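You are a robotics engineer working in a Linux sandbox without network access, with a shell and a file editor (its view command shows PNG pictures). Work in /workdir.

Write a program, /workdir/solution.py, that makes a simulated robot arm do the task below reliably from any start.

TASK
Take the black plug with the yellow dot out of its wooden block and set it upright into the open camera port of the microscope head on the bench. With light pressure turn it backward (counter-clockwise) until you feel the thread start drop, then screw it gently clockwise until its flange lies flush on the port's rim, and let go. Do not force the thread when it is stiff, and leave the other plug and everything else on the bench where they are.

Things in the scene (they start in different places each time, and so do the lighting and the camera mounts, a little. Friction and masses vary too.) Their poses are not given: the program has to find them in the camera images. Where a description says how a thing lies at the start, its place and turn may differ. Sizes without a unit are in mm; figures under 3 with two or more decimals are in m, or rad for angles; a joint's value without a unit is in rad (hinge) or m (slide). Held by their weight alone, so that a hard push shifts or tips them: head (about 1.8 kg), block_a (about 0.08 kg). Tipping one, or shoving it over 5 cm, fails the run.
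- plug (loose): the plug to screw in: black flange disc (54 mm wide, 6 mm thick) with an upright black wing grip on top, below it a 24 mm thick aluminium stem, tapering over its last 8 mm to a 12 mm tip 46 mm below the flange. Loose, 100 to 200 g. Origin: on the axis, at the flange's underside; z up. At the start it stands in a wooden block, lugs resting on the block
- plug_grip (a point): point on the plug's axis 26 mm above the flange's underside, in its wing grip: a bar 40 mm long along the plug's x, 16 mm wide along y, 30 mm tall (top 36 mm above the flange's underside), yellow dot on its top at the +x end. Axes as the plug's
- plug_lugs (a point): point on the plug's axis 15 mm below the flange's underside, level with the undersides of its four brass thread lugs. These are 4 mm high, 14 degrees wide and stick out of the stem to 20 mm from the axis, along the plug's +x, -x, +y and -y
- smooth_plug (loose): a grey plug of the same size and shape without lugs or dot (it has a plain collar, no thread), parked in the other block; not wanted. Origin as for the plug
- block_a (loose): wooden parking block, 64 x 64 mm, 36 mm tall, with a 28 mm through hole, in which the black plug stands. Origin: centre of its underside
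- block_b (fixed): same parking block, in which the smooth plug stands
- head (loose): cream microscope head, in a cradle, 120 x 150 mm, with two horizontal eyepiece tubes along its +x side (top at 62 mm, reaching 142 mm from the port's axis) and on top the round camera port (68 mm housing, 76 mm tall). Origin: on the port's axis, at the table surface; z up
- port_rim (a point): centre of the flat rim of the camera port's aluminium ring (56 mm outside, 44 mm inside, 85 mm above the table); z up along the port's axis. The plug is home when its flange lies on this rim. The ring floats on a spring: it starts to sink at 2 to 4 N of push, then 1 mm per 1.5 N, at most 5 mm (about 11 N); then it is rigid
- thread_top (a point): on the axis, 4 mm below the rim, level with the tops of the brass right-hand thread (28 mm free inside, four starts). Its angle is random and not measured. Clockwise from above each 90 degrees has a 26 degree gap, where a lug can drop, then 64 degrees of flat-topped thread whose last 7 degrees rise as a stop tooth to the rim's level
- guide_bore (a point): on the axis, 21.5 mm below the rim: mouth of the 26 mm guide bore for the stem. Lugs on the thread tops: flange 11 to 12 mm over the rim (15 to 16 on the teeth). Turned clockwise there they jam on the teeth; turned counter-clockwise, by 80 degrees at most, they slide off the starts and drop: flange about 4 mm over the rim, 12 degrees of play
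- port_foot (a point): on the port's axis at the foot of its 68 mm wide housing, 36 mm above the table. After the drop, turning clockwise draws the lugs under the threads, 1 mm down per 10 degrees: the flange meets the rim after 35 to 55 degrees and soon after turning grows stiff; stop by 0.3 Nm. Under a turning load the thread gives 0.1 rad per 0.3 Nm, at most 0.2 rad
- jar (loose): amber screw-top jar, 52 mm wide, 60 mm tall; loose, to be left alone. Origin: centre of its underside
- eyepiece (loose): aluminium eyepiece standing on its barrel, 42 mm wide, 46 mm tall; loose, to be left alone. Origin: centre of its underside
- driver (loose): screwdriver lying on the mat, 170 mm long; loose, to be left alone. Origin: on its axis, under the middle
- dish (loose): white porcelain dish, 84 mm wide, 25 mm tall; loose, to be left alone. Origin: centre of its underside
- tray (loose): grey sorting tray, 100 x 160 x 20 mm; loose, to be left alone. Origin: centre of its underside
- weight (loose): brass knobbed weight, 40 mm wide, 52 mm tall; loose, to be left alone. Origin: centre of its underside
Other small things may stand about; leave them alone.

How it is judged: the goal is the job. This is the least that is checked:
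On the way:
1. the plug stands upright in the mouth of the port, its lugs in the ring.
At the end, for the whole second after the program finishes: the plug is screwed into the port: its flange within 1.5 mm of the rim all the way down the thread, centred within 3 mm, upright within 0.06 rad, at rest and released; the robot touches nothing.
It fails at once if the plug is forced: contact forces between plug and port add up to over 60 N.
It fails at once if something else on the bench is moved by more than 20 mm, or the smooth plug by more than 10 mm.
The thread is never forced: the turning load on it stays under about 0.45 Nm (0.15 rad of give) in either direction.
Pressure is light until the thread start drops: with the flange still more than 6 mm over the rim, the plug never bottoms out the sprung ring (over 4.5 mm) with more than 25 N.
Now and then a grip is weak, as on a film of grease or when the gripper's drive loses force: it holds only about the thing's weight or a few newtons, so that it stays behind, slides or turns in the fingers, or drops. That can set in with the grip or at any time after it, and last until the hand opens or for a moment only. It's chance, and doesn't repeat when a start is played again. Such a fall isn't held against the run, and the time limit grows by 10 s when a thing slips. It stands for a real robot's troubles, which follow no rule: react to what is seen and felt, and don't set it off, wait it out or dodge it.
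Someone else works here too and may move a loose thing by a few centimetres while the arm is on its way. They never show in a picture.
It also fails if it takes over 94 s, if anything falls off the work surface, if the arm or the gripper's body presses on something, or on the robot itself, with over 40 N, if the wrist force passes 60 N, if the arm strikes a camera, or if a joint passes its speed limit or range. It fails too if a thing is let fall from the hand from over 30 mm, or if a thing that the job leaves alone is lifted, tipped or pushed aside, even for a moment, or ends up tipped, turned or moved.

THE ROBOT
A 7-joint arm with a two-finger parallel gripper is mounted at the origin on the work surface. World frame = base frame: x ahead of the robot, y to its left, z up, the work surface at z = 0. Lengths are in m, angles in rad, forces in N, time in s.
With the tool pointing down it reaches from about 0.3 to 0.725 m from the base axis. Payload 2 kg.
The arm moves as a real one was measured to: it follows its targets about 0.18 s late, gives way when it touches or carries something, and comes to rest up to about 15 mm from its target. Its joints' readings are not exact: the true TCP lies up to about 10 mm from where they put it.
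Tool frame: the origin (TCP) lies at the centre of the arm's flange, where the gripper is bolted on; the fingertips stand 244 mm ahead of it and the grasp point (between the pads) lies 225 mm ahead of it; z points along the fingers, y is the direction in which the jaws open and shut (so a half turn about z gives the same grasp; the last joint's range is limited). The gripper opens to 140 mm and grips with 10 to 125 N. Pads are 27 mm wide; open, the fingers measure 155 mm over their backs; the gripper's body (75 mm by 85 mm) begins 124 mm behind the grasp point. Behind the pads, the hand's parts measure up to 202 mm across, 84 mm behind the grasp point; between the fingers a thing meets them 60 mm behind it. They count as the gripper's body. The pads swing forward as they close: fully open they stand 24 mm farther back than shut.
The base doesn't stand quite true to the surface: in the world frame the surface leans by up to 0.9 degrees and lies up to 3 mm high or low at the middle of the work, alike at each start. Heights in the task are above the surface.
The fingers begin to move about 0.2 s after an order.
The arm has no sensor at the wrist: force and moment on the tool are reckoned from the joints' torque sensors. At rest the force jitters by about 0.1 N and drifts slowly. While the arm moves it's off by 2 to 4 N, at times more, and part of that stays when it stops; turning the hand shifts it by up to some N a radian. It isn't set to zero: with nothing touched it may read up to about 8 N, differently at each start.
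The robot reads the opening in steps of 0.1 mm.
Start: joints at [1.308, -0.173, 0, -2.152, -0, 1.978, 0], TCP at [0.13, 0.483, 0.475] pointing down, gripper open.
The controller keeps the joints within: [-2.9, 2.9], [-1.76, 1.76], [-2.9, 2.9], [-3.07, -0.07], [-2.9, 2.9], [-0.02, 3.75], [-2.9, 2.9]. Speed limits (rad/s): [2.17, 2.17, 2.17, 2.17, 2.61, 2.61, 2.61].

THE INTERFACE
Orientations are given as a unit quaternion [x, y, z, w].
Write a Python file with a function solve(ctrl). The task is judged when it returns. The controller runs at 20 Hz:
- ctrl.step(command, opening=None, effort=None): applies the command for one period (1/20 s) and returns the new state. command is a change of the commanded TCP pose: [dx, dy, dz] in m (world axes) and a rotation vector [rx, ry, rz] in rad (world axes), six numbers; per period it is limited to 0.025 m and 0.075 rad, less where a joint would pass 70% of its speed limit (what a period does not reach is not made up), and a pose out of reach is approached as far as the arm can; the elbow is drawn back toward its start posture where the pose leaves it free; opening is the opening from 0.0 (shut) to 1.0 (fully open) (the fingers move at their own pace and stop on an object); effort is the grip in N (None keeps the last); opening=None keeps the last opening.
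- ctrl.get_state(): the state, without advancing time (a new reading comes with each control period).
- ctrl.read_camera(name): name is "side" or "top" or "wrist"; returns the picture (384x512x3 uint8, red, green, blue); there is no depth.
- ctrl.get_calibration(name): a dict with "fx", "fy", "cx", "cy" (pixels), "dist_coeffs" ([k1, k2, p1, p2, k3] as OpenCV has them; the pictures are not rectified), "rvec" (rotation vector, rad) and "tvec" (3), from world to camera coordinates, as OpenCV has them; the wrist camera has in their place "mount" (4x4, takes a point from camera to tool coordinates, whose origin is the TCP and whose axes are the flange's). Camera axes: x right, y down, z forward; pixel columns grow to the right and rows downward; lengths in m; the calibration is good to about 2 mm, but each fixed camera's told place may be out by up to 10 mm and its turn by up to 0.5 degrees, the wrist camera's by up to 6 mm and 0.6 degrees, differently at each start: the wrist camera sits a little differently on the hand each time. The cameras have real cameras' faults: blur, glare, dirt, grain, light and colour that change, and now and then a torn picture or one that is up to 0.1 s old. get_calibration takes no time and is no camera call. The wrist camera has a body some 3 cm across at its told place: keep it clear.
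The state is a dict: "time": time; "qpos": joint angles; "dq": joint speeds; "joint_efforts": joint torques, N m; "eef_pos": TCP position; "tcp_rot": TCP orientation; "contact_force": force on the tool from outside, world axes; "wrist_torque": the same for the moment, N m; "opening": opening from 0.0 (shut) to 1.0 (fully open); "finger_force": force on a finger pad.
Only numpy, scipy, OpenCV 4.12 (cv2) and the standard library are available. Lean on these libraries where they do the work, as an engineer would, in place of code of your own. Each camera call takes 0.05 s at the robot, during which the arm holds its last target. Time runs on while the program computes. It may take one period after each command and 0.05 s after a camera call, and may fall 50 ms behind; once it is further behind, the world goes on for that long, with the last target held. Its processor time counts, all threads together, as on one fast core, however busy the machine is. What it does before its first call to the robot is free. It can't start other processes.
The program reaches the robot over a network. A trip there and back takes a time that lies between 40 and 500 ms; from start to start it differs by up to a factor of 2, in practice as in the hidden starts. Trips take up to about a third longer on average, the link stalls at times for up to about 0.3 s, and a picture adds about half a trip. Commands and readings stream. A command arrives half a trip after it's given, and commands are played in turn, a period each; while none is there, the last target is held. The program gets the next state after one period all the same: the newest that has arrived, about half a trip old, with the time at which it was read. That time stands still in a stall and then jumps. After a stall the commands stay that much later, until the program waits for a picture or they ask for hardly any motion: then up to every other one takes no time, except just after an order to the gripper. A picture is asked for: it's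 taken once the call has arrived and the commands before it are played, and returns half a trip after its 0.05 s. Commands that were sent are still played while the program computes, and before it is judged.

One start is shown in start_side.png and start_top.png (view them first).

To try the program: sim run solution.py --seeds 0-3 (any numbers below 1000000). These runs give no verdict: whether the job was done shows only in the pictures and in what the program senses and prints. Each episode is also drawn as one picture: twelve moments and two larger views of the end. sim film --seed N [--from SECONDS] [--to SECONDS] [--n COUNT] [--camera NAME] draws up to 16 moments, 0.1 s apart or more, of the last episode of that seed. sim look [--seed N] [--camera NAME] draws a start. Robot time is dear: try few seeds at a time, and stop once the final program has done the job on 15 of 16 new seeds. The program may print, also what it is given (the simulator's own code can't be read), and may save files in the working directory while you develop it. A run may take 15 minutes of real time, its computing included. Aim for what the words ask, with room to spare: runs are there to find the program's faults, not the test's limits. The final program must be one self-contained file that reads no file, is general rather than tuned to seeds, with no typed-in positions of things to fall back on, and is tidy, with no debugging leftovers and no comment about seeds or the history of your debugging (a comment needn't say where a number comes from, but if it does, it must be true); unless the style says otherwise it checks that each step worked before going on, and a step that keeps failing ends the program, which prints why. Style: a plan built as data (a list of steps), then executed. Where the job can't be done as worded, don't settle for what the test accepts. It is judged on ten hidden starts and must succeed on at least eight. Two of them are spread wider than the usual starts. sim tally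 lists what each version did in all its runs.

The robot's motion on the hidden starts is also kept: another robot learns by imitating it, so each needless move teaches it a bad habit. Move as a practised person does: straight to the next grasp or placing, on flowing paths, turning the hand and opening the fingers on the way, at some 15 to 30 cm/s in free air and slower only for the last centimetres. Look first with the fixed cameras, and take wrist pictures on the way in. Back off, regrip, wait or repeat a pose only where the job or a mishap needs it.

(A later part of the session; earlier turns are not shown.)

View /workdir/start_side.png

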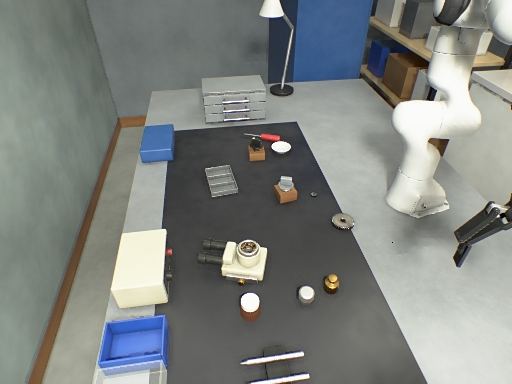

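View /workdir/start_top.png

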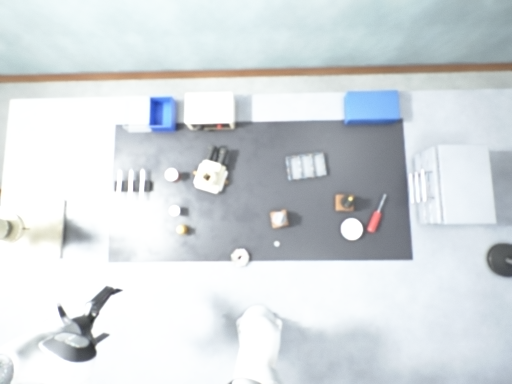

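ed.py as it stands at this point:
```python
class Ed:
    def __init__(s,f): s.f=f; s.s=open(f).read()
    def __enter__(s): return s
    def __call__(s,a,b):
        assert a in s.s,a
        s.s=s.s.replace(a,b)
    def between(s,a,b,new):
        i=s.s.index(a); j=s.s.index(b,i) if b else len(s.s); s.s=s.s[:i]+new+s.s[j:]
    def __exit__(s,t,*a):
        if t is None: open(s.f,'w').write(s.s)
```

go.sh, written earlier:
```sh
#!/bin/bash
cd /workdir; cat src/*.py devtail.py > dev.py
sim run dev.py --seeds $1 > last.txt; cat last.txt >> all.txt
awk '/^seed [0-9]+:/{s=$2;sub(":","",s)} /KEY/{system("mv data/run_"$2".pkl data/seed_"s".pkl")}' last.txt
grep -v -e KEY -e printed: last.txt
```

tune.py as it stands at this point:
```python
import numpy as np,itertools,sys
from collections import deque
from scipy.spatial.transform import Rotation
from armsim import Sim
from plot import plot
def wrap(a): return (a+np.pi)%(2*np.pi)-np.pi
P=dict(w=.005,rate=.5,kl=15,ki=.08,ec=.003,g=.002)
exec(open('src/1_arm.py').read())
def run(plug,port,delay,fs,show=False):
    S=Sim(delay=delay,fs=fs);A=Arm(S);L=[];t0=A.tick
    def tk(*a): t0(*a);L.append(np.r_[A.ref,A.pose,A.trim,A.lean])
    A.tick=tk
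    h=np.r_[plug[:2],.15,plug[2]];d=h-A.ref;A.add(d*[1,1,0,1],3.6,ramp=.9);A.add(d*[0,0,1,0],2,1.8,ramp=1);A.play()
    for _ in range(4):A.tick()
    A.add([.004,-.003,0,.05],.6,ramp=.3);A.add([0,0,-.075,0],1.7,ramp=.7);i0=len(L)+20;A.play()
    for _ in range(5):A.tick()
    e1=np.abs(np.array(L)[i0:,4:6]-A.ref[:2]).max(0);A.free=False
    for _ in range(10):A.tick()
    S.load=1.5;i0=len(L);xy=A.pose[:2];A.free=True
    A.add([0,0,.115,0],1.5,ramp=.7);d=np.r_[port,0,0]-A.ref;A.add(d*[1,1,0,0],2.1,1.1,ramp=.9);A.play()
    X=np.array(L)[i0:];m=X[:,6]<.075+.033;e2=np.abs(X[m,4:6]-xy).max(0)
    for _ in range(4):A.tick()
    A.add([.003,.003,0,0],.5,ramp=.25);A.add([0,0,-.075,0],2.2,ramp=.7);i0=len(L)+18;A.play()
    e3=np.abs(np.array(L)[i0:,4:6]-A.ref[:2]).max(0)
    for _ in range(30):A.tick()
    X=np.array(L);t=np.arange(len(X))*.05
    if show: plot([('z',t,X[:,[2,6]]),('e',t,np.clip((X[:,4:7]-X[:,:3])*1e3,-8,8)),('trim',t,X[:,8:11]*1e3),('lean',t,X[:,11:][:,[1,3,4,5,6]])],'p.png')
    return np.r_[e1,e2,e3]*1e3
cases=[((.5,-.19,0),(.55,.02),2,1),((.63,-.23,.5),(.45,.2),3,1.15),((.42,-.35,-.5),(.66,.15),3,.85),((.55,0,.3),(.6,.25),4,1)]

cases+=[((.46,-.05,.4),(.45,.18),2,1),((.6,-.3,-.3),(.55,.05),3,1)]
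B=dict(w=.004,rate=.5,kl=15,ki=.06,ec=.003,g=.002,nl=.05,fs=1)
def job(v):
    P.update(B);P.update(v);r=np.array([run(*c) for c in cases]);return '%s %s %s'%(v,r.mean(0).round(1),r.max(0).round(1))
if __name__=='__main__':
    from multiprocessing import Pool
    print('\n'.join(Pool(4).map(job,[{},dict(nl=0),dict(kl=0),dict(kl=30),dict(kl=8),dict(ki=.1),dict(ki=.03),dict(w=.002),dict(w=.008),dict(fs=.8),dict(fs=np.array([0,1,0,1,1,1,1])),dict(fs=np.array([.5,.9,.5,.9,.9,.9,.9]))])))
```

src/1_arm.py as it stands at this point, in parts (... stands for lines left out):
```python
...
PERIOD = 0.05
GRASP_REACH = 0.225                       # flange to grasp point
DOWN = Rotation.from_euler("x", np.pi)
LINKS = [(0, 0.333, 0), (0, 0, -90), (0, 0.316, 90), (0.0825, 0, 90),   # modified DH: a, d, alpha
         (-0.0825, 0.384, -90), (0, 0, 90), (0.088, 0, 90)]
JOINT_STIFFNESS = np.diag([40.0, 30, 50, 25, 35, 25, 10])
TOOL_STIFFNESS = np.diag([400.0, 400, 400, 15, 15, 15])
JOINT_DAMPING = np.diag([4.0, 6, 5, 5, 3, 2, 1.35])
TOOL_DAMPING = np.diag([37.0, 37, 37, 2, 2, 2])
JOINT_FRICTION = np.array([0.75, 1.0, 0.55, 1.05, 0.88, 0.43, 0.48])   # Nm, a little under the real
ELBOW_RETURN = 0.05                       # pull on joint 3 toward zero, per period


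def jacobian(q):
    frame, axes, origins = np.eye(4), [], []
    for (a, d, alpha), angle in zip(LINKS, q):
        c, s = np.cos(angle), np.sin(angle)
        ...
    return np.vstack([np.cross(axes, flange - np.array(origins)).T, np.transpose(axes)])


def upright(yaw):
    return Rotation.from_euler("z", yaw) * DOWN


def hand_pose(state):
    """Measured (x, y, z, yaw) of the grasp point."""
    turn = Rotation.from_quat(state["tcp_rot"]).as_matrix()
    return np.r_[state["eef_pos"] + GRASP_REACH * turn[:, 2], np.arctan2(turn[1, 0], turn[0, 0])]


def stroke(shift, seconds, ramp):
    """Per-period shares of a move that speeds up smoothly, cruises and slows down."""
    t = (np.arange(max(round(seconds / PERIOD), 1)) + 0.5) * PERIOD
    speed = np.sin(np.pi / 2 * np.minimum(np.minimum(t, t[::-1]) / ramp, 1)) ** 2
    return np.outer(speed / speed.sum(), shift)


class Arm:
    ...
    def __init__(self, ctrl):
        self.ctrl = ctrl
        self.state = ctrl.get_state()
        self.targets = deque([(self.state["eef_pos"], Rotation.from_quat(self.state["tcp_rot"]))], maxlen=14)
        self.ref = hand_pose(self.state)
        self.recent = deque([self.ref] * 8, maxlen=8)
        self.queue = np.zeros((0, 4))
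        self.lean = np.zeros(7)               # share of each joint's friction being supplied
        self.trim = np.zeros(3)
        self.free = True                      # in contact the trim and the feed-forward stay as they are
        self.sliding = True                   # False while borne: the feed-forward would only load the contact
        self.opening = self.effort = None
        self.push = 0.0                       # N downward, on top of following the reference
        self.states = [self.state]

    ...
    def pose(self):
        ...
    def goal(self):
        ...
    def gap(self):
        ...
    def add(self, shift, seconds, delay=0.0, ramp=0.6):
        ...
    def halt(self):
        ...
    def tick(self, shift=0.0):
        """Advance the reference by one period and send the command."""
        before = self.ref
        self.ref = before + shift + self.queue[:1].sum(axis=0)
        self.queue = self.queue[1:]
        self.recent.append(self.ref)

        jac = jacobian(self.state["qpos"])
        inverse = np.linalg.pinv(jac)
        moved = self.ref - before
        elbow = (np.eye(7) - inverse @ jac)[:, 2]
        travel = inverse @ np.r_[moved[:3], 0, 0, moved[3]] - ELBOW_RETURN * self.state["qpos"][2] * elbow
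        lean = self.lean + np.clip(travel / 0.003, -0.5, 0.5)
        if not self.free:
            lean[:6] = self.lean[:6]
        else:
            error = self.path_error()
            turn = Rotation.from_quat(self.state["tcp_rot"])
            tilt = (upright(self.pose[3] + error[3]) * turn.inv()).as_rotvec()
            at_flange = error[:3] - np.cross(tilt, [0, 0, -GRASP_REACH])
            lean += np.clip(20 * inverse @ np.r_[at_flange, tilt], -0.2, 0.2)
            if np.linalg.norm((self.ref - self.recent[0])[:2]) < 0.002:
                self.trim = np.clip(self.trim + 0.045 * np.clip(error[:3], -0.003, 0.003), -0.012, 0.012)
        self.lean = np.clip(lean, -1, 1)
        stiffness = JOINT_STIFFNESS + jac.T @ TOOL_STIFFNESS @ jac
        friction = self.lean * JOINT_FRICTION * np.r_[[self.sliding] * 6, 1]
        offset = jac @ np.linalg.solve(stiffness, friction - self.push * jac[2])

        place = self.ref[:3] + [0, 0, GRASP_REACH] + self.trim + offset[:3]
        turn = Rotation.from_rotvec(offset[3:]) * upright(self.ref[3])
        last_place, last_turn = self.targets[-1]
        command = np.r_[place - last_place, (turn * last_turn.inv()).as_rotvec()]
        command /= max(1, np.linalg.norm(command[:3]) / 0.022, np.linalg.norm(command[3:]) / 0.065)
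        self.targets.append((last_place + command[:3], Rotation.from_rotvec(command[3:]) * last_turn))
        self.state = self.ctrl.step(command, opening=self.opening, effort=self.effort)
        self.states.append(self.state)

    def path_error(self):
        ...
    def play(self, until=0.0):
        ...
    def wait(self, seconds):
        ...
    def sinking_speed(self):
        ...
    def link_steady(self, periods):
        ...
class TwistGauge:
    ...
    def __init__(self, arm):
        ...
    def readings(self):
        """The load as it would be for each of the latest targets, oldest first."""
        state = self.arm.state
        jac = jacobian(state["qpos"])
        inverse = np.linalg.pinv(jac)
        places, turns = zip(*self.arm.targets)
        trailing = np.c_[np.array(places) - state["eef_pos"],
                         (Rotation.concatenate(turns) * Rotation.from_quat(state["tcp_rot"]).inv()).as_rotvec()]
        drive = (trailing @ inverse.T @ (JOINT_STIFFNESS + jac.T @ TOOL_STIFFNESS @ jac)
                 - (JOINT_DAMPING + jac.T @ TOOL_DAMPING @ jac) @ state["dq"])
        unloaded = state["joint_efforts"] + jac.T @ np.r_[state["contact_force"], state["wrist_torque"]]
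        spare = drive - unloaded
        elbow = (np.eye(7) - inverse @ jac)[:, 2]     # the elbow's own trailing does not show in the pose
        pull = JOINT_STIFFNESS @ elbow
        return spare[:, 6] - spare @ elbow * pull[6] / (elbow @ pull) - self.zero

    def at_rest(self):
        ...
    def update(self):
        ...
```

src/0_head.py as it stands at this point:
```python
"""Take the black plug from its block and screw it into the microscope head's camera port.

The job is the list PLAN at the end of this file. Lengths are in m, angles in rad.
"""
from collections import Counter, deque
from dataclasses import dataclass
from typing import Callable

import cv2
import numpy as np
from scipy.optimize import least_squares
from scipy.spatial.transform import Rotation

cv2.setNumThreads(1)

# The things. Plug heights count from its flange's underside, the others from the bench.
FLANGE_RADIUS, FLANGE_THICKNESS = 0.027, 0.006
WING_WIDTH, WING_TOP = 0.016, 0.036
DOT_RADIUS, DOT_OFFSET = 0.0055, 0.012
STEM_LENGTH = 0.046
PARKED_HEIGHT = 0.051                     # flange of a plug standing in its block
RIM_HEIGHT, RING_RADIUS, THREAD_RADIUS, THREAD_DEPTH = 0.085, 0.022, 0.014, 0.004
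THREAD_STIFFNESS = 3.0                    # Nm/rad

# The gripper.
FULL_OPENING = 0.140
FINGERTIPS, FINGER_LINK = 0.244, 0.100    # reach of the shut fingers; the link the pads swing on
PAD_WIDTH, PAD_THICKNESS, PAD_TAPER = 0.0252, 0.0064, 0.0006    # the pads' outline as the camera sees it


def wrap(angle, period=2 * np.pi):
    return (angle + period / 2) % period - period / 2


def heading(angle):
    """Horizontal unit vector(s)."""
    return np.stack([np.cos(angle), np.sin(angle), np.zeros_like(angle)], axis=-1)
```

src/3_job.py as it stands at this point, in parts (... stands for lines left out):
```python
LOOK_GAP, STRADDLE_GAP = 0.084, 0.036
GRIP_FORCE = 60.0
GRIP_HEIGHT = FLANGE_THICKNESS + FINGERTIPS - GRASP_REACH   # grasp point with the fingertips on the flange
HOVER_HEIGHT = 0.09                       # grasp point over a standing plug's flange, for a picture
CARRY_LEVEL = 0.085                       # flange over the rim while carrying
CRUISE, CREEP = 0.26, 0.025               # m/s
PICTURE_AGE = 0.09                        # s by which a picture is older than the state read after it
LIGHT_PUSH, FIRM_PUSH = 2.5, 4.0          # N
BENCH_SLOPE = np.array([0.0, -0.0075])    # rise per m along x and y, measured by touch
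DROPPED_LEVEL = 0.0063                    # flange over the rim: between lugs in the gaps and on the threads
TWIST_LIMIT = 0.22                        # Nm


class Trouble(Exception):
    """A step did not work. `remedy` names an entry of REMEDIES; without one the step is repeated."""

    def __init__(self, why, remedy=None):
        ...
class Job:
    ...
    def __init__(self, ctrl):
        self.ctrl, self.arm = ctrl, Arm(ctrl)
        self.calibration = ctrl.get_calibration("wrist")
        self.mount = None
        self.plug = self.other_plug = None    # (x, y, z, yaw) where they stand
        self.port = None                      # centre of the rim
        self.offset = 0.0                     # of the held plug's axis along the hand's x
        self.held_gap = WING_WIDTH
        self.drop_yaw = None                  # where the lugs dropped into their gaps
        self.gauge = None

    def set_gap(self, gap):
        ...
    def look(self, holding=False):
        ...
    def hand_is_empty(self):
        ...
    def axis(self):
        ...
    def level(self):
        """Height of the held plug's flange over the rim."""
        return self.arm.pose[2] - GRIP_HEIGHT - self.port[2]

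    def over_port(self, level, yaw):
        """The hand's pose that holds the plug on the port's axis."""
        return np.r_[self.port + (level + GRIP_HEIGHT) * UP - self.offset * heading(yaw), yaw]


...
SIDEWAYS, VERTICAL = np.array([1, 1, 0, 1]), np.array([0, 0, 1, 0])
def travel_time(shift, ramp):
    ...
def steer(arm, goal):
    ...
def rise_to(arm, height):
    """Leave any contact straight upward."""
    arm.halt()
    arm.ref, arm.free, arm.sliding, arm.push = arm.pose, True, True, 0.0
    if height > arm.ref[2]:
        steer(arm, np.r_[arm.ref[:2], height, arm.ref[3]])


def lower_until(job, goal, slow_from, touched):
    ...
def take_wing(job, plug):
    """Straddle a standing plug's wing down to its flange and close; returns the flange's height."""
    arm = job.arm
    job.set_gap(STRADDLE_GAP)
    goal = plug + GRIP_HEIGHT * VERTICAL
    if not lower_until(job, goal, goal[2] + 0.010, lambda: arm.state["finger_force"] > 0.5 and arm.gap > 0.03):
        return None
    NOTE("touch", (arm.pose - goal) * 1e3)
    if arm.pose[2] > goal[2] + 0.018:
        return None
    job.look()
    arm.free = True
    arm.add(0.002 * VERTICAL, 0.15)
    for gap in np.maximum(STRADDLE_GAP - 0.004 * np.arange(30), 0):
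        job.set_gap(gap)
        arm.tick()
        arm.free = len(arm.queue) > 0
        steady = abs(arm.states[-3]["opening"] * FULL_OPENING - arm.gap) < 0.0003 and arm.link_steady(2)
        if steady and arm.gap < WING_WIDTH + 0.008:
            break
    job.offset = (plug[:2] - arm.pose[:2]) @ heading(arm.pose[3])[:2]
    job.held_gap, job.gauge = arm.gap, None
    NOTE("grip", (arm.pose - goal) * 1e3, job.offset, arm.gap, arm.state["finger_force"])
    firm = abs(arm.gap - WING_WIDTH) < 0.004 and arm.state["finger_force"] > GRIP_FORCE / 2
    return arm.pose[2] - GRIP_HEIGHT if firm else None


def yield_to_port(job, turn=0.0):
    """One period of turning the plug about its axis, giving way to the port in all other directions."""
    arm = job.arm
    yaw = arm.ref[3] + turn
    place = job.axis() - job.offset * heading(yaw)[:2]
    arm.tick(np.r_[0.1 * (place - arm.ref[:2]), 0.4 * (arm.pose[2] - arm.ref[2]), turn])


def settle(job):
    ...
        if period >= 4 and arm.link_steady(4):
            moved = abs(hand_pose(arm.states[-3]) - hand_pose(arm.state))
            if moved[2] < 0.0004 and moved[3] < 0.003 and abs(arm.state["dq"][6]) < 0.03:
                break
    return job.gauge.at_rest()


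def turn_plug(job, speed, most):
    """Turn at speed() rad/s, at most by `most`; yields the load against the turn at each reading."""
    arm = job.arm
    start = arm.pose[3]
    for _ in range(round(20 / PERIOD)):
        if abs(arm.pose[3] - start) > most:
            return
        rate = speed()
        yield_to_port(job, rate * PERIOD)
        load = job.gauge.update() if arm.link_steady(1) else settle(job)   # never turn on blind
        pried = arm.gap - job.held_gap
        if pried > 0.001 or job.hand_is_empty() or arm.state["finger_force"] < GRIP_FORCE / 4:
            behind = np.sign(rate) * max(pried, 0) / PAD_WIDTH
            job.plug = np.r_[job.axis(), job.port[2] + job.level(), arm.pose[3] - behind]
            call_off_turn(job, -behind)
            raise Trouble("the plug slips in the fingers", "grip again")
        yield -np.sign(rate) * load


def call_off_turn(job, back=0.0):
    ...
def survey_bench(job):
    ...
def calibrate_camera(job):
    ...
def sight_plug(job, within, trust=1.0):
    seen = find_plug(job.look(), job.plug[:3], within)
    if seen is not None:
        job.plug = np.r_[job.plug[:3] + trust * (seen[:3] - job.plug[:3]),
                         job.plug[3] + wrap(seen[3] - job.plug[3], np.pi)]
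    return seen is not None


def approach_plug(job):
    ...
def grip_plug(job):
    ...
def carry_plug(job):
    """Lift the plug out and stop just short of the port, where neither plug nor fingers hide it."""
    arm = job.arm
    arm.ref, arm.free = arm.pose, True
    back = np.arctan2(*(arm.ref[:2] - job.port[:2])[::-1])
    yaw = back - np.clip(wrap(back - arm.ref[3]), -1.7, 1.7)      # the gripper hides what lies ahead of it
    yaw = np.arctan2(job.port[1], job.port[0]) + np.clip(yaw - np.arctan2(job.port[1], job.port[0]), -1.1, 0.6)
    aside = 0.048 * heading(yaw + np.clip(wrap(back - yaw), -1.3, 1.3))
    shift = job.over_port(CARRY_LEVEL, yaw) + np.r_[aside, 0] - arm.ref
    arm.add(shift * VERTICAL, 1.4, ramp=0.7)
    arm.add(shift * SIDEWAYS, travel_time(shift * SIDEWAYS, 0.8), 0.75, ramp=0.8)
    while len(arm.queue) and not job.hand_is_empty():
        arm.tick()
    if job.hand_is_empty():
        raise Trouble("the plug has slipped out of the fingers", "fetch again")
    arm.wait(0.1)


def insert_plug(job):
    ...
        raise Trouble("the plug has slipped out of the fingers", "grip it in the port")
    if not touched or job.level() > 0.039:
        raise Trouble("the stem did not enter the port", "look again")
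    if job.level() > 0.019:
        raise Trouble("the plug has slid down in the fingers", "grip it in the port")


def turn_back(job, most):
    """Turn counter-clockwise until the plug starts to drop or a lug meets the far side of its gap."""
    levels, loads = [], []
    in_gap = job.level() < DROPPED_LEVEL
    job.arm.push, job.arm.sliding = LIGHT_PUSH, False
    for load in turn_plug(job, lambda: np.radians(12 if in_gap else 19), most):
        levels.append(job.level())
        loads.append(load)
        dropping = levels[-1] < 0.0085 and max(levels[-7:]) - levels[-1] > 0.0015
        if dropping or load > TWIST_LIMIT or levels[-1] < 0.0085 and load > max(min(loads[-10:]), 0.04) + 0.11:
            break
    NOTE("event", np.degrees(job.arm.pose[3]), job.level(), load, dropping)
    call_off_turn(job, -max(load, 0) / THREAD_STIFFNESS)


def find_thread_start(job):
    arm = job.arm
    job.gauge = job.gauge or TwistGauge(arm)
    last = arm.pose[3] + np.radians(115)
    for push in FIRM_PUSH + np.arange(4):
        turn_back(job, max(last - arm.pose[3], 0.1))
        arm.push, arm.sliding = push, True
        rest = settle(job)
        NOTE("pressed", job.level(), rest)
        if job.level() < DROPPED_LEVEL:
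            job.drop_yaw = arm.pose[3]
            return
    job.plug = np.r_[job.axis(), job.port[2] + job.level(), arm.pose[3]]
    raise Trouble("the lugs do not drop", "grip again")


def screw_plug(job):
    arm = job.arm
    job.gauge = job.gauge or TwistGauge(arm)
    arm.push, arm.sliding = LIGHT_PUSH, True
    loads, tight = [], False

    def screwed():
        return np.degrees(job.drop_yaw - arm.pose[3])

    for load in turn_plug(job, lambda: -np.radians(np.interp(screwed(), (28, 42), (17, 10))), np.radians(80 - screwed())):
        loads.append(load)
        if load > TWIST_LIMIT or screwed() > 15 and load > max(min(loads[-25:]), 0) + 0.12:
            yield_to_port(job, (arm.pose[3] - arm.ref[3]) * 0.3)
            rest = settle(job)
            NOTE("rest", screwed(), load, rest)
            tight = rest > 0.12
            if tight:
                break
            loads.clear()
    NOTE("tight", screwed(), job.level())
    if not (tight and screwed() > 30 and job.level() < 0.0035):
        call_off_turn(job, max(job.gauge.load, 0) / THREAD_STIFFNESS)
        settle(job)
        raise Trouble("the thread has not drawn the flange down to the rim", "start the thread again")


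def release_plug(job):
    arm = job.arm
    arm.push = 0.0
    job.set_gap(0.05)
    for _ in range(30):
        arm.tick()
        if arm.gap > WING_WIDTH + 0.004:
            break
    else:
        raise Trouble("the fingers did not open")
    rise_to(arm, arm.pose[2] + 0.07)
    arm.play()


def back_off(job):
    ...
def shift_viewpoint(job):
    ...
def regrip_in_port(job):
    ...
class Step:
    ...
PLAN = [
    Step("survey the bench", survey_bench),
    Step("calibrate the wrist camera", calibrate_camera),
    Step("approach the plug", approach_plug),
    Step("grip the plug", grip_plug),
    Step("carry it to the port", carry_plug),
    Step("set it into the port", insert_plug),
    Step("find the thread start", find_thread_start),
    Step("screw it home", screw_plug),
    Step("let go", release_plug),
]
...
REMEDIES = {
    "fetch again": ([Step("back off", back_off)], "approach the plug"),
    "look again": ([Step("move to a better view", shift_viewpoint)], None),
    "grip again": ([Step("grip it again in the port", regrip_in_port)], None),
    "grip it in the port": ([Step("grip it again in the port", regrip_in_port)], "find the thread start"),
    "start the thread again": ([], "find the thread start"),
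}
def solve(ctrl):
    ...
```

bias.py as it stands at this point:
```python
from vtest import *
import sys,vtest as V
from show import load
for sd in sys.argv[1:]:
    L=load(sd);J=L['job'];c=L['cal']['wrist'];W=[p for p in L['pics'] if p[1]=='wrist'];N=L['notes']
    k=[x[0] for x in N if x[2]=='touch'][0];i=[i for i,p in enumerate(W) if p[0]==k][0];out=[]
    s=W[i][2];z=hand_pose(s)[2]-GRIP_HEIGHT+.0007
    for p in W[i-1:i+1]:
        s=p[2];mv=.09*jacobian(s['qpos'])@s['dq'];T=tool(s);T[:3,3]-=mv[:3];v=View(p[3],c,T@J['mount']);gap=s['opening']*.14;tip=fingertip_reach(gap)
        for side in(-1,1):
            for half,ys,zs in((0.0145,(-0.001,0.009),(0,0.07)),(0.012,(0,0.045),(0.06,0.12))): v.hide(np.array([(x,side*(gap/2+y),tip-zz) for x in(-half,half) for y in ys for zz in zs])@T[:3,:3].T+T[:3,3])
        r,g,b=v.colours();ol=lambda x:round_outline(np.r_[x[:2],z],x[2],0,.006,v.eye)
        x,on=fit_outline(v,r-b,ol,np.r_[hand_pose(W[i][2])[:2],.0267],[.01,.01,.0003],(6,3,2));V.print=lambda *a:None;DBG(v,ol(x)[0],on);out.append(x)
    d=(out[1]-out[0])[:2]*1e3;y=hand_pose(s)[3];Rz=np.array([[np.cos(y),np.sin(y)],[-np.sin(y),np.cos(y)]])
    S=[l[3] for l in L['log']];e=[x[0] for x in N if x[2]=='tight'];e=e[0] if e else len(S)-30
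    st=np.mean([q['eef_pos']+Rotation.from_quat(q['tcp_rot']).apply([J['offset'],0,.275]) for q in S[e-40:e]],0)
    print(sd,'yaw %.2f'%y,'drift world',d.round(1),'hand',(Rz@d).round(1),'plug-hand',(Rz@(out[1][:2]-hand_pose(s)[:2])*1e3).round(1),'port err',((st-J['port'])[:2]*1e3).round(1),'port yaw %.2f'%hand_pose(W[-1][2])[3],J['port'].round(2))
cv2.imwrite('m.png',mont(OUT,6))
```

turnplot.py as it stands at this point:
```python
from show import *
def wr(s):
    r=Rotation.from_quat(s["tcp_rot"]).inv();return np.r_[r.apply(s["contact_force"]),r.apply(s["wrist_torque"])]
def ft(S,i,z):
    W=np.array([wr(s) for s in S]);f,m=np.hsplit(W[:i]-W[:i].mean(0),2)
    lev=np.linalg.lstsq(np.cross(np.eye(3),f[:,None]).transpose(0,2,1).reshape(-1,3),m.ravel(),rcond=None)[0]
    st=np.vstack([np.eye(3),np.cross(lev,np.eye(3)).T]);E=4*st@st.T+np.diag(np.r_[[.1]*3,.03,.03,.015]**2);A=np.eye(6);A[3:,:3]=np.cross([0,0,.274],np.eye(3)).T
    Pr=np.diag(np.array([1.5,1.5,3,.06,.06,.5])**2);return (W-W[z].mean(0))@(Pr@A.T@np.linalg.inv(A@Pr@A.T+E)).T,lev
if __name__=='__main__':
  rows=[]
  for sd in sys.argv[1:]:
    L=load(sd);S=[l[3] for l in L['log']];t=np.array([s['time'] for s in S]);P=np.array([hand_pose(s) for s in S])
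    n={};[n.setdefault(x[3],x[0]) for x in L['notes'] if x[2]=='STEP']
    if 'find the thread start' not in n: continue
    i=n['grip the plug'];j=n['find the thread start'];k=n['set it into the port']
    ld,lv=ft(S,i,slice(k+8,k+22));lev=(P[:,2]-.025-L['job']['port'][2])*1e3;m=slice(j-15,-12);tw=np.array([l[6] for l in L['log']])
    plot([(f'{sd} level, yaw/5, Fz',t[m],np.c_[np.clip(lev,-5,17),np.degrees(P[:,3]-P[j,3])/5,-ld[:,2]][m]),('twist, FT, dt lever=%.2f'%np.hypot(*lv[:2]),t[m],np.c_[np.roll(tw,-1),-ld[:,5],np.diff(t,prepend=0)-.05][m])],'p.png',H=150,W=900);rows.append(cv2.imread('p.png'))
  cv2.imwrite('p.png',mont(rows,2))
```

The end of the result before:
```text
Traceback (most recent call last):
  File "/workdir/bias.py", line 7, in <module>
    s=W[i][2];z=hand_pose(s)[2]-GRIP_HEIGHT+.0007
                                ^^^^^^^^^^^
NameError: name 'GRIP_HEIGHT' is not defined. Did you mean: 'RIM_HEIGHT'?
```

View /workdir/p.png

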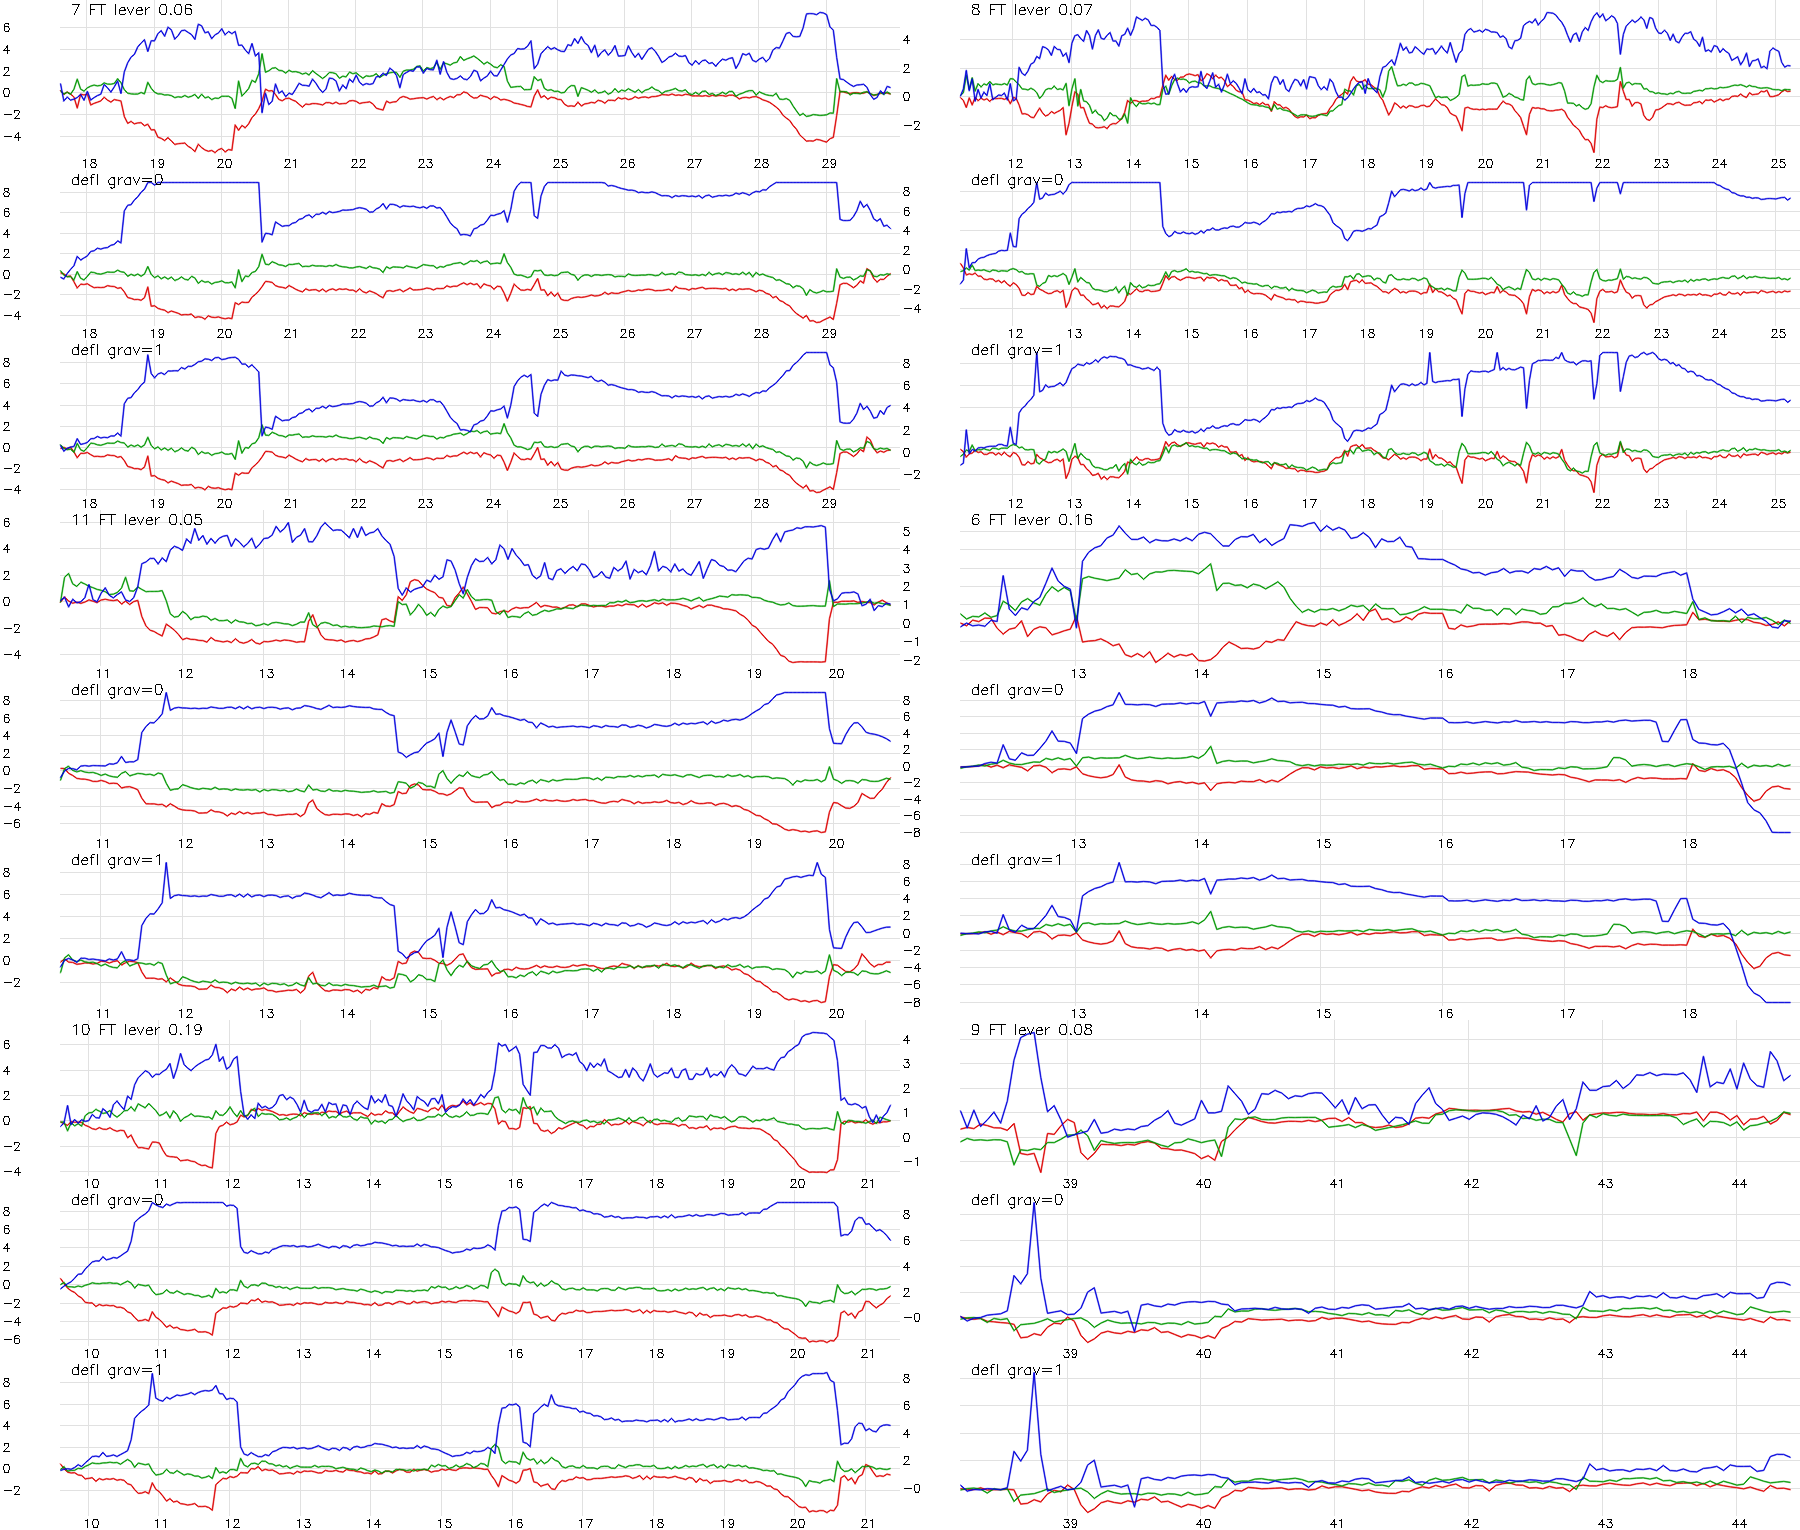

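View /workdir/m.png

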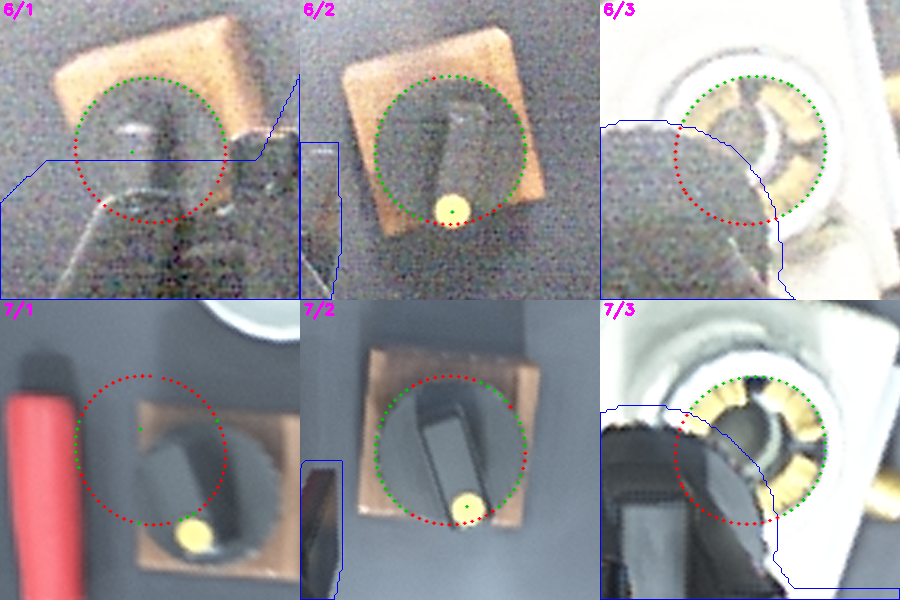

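```bash
cd /workdir; sed -i 's/GRIP_HEIGHT/.025/' bias.py; python3 bias.py 6 7 8 9 10 11
```

```text
6 yaw -0.39 drift world [0.9 1.3] hand [0.3 1.5] plug-hand [-2.3  1.7] port err [2.2 2.4] port yaw -0.39 [ 0.65 -0.01  0.09]
7 yaw 0.75 drift world [1.1 1.6] hand [1.9 0.4] plug-hand [1.4 1. ] port err [-2.6  2.4] port yaw 0.00 [0.55 0.27 0.08]
8 yaw -0.11 drift world [0.7 1.5] hand [0.5 1.6] plug-hand [-1.2  2.4] port err [-0.2  4.9] port yaw -0.11 [0.46 0.2  0.09]
9 yaw -0.13 drift world [0.6 1.8] hand [0.3 1.8] plug-hand [-1.   1.9] port err [-0.9  1.8] port yaw 1.36 [0.6  0.1  0.09]
10 yaw 0.76 drift world [-0.4  3.2] hand [2.  2.6] plug-hand [1.8 3.3] port err [-1.6  2.8] port yaw 0.42 [0.5  0.15 0.09]
11 yaw 0.19 drift world [0.5 1. ] hand [0.6 0.9] plug-hand [-0.8  1.6] port err [1.1 3.9] port yaw 0.19 [0.43 0.03 0.09]
```

```bash
cd /workdir; python3 - <<'E'
from ed import Ed
with Ed('src/1_arm.py') as r:
    r("ELBOW_RETURN =","HAND_ROLL = 0.03                          # true hand against its reading, about the arm's outward direction\nELBOW_RETURN =")
    r.between("def hand_pose","def stroke",'''def reading_error(place):
    return Rotation.from_rotvec(HAND_ROLL * heading(np.arctan2(place[1], place[0])))


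def hand_turn(state):
    return reading_error(state["eef_pos"]) * Rotation.from_quat(state["tcp_rot"])


def hand_pose(state):
    """Measured (x, y, z, yaw) of the grasp point."""
    turn = hand_turn(state).as_matrix()
    return np.r_[state["eef_pos"] + GRASP_REACH * turn[:, 2], np.arctan2(turn[1, 0], turn[0, 0])]


''')
    r("        self.recent = deque","        self.slant = (hand_turn(self.state) * upright(self.ref[3]).inv()).as_rotvec()   # fades on the way\n        self.recent = deque")
    r("        self.queue = self.queue[1:]\n","        self.slant = self.slant * (0.93 if len(self.queue) else 1)\n        self.queue = self.queue[1:]\n        wanted = Rotation.from_rotvec(self.slant) * upright(self.ref[3])\n")
    r('''            turn = Rotation.from_quat(self.state["tcp_rot"])
            tilt = (upright(self.pose[3] + error[3]) * turn.inv()).as_rotvec()
''','''            tilt = self.slant + (upright(self.pose[3] + error[3]) * hand_turn(self.state).inv()).as_rotvec()
''')
    r('''        place = self.ref[:3] + [0, 0, GRASP_REACH] + self.trim + offset[:3]
        turn = Rotation.from_rotvec(offset[3:]) * upright(self.ref[3])
''','''        place = self.ref[:3] - wanted.apply([0, 0, GRASP_REACH]) + self.trim + offset[:3]
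        turn = Rotation.from_rotvec(offset[3:]) * reading_error(place).inv() * wanted
''')
    r("self.sliding = True                   # False while borne: the feed-forward would only load the contact","self.sliding = 1.0                    # share of the feed-forward used; when borne it only loads the contact")
with Ed('src/0_head.py') as r:
    r("THREAD_STIFFNESS = 3.0                    # Nm/rad","THREAD_STIFFNESS, TURN_STIFFNESS = 3.0, 1.8     # Nm/rad: the thread alone, and felt through the pads")
with Ed('src/3_job.py') as r:
    r('''* Rotation.from_quat(state["tcp_rot"])
''','''* hand_turn(state)
''')
    r("arm.pose, True, True, 0.0","arm.pose, True, 1.0, 0.0")
    r("LIGHT_PUSH, FIRM_PUSH = 2.5, 4.0          # N","PUSH = 3.5                                # N")
    r("        self.held_gap = WING_WIDTH\n","        self.held_gap, self.held_height = WING_WIDTH, GRIP_HEIGHT\n")
    r("self.arm.pose[2] - GRIP_HEIGHT - self.port[2]","self.arm.pose[2] - self.held_height - self.port[2]")
    r("(level + GRIP_HEIGHT) * UP","(level + self.held_height) * UP")
    r("    job.look()\n    arm.free = True\n","    flange = arm.pose[2] - GRIP_HEIGHT + FINGERTIPS - fingertip_reach(STRADDLE_GAP)\n    job.look()\n    arm.free = True\n")
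    r("job.held_gap, job.gauge = arm.gap, None","job.held_gap, job.held_height = arm.gap, arm.pose[2] - flange")
    r("return arm.pose[2] - GRIP_HEIGHT if firm else None","return flange if firm else None")
    r("    arm.wait(0.1)\n","    arm.wait(0.15)\n    job.gauge = TwistGauge(arm)\n")
    r("    job.gauge = job.gauge or TwistGauge(arm)\n","")
    r("def yield_to_port(job, turn=0.0):","def yield_to_port(job, turn=0.0, follow=0.4):")
    r("0.4 * (arm.pose[2]","follow * (arm.pose[2]")
    r("def turn_plug(job, speed, most):","def turn_plug(job, speed, most, follow):")
    r("yield_to_port(job, rate * PERIOD)","yield_to_port(job, rate * PERIOD, follow)")
    r.between("def turn_back","def release_plug",'''def turn_back(job, most):
    """Turn counter-clockwise until the plug starts to drop or a lug meets the far side of its gap."""
    levels, loads = [], []
    in_gap = job.level() < DROPPED_LEVEL - 0.002
    job.arm.push, job.arm.sliding = PUSH, 0.6
    for load in turn_plug(job, lambda: np.radians(12 if in_gap else 18), most, follow=0.05):
        levels.append(job.level())
        loads.append(load)
        low = levels[-1] < 0.009
        dropping = low and len(levels) > 6 and levels[-5] - levels[-1] > 0.0015
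        stiff = load > TWIST_LIMIT or low and len(loads) > 12 and load > min(loads[-10:]) + 0.1 or in_gap and load > 0.14
        if dropping or stiff:
            break
    NOTE("event", np.degrees(job.arm.pose[3]), job.level(), load, dropping)
    call_off_turn(job, -np.radians(1) if dropping else -np.radians(2) - max(load, 0) / TURN_STIFFNESS)


def find_thread_start(job):
    arm = job.arm
    last = arm.pose[3] + np.radians(115)
    for more in range(4):
        turn_back(job, max(last - arm.pose[3], 0.2))
        arm.push, arm.sliding = PUSH + more, 1.0
        rest = settle(job)
        NOTE("pressed", job.level(), rest)
        if job.level() < DROPPED_LEVEL:
            job.drop_yaw = arm.pose[3]
            return
    job.plug = np.r_[job.axis(), job.port[2] + job.level(), arm.pose[3]]
    raise Trouble("the lugs do not drop", "grip again")


def screw_plug(job):
    arm = job.arm
    arm.push, arm.sliding = 0.6 * PUSH, 1.0
    loads, tight = [], False

    def screwed():
        return np.degrees(job.drop_yaw - arm.pose[3])

    def speed():
        return -np.radians(np.interp(screwed(), (26, 40), (18, 11)))

    for load in turn_plug(job, speed, np.radians(80 - screwed()), follow=0.4):
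        loads.append(load)
        if len(loads) > 5 and load > min(max(min(loads[-30:]), -0.02) + 0.17, 0.19):
            yield_to_port(job, (arm.pose[3] - arm.ref[3]) * 0.15)
            rest = settle(job)
            NOTE("rest", screwed(), load, rest)
            tight = rest > 0.165
            if tight:
                break
            loads.clear()
    NOTE("tight", screwed(), job.level())
    if not (tight and screwed() > 30 and job.level() < 0.0035):
        call_off_turn(job, max(job.gauge.load, 0) / TURN_STIFFNESS)
        settle(job)
        raise Trouble("the thread has not drawn the flange down to the rim", "start the thread again")


''')
    r("TWIST_LIMIT = 0.22","TWIST_LIMIT = 0.24")
E
sed -i "s/T=tool(s)/T=rigid(hand_turn(s).as_rotvec(),s['eef_pos'])/; s/Rotation.from_quat(q\['tcp_rot'\])/hand_turn(q)/" bias.py
sed -i "s/-.025-L\['job'\]/-L['job']['held_height']-L['job']/" turnplot.py
./go.sh 6-11 | grep -v -e STEP -e peaks -e "'x'"; python3 turnplot.py 6 7 8 9 10 11; python3 bias.py 6 7 8 9 10 11
```

View /workdir/p.png

```text
seed 6: ran (22.42 s, 0.06 s of it while the program computed)
    0.01 survey [ 0.58   -0.368   0.051  -0.3218] [ 0.64  -0.004  0.085]
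    7.57 touch [ 1.1675 -0.6506  4.0473 -3.1675]
    8.48 grip [ 2.1979 -0.5209  5.0941 -3.0809] -0.0022 0.0137 60.1676
    14.10 seated [ 0.2389 -0.0527  6.4154 -4.5801] 0.0104
    14.65 event -21.9604 0.0074 0.0052 1.0
    15.15 pressed 0.0041 -0.0124
    19.45 rest 51.3687 0.2059 0.369
    19.45 tight 51.3687 0.0009
    the plug is screwed home
seed 7: ran (23.62 s, 0.05 s of it while the program computed)
    0.02 survey [ 0.452  -0.356   0.051   0.4324] [0.54  0.272 0.085]
    7.35 touch [ 1.2334 -0.2196  2.8434 -3.7348]
    8.24 grip [ 1.6848 -0.9833  4.0775 -3.5692] -0.0006 0.0137 60.254
    14.90 seated [-0.8209  0.2698 10.0076 -3.8124] 0.014
    15.74 event 6.087 0.0129 0.305 0.0
    16.65 pressed 0.0051 -0.179
    20.79 rest 56.5022 0.1678 0.2541
    20.79 tight 56.5022 0.0018
    the plug is screwed home
seed 8: ran (27.99 s, 0.07 s of it while the program computed)
    0.03 survey [ 0.54   -0.184   0.051  -0.0831] [0.448 0.188 0.085]
    7.06 touch [ 1.756  -0.3215  2.0837 -3.2922]
    7.88 grip [ 2.8478  0.1079  3.0071 -3.112 ] -0.0028 0.0137 60.1118
    14.09 seated [ 0.0892  0.8143 -1.7244 -4.2115] 0.0023
    14.75 event -7.1357 0.0018 0.1579 0.0
    15.55 pressed 0.0018 0.0057
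    screw it home: the plug slips in the fingers
    19.00 touch [ -1.8181  -0.7786  -0.4179 -11.151 ]
    19.88 grip [ -0.1627  -0.308    1.9629 -11.8332] -0.0 0.0137 60.0528
    screw it home: the plug slips in the fingers
    21.98 touch [-0.5008 -0.1318 -0.8596 -9.7997]
    22.80 grip [  0.4327  -0.0198   1.5305 -10.4201] -0.0004 0.0137 59.9944
    25.35 rest 48.1623 0.1982 0.1935
    25.35 tight 48.1623 0.0003
    the plug is screwed home
seed 9: ran (34.43 s, 0.05 s of it while the program computed)
    0.02 survey [ 0.544  -0.18    0.051  -0.2663] [0.632 0.124 0.085]
    7.12 touch [ 1.5195 -0.1174  1.8005 -3.4401]
    8.03 grip [ 2.4655  0.4237  3.0752 -3.1119] -0.0023 0.0137 60.0359
    13.10 seated [-0.5382  0.3119 14.5075 -1.5498] 0.0185
    18.35 event 76.0658 0.0097 0.2671 0.0
    19.20 pressed 0.0087 -0.0366
    19.85 event 71.9112 0.0083 0.1492 0.0
    20.60 pressed 0.0081 -0.0355
    21.25 event 71.4928 0.0078 0.1317 0.0
    21.95 pressed 0.0076 -0.02
    22.60 event 71.6146 0.0075 0.1536 0.0
    23.35 pressed 0.007 -0.0456
    find the thread start: the lugs do not drop
    25.40 touch [-2.8429  0.188  -2.5326 -2.3528]
    26.31 grip [-0.9743  0.2361  1.2045 -2.9598] 0.0002 0.0136 59.9541
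    26.96 event 72.7954 0.0051 0.1899 0.0
    27.76 pressed 0.0051 -0.0364
    31.71 rest 54.6935 0.1685 0.2435
    31.71 tight 54.6935 0.0017
    the plug is screwed home
seed 10: ran (23.87 s, 0.05 s of it while the program computed)
    0.03 survey [ 0.544  -0.02    0.051   0.6857] [0.496 0.16  0.085]
    6.51 touch [ 0.4548  0.0298  0.6458 -4.7688]
    7.36 grip [ 1.2158  0.4352  1.7406 -4.2354] -0.0012 0.0138 59.9128
    12.11 seated [-0.3083  0.5494  9.9638 -4.0321] 0.014
    16.76 event 103.545 0.0075 0.0775 1.0
    17.36 pressed 0.0035 -0.0193
    21.21 rest 53.3785 0.1747 0.1869
    21.21 tight 53.3785 0.001
    the plug is screwed home
seed 11: ran (23.78 s, 0.06 s of it while the program computed)
    0.03 survey [ 0.544  -0.18    0.051   0.2985] [0.416 0.032 0.085]
    7.07 touch [ 1.3526  0.1586  1.7444 -3.5097]
    7.89 grip [ 1.9723  0.3486  3.0454 -3.2748] -0.002 0.0137 60.1019
    12.97 seated [ 0.399  -0.0538  6.0874 -3.8009] 0.0101
    16.43 event 64.1825 0.0077 0.072 1.0
    17.02 pressed 0.0034 -0.0517
    21.12 rest 55.7759 0.1501 0.2024
    21.12 tight 55.7759 0.0003
    the plug is screwed home
seed 6 drawn, picture: /workdir/pics/film_35_6.png
seed 7 drawn, picture: /workdir/pics/film_35_7.png
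seed 8 drawn, picture: /workdir/pics/film_35_8.png
seed 9 drawn, picture: /workdir/pics/film_35_9.png
seed 10 drawn, picture: /workdir/pics/film_35_10.png
seed 11 drawn, picture: /workdir/pics/film_35_11.png
6 run
6 yaw -0.47 drift world [-0.1  0. ] hand [-0.1 -0. ] plug-hand [-2.8 -0.5] port err [ 0.2 -0.6] port yaw -0.47 [ 0.65 -0.    0.09]
7 yaw 0.75 drift world [0.2 0.1] hand [ 0.2 -0. ] plug-hand [-0.7  0.5] port err [-2.1  0.3] port yaw 0.01 [0.54 0.28 0.08]
8 yaw -0.20 drift world [ 0.3 -0. ] hand [0.3 0. ] plug-hand [-2.3 -0.1] port err [-0.9  1.2] port yaw -0.51 [0.46 0.21 0.09]
9 yaw -0.22 drift world [0.4 0.4] hand [0.3 0.5] plug-hand [-1.5  0.2] port err [-1.8 -0.3] port yaw 1.16 [0.6  0.11 0.09]
10 yaw 0.70 drift world [-0.6  0.8] hand [0.1 1. ] plug-hand [-0.4  1.4] port err [-1.3  2.2] port yaw 0.43 [0.5  0.16 0.09]
11 yaw 0.13 drift world [-0.  -0.4] hand [-0.  -0.4] plug-hand [-1.6 -0.3] port err [0.8 1.5] port yaw 0.13 [0.43 0.04 0.09]
```

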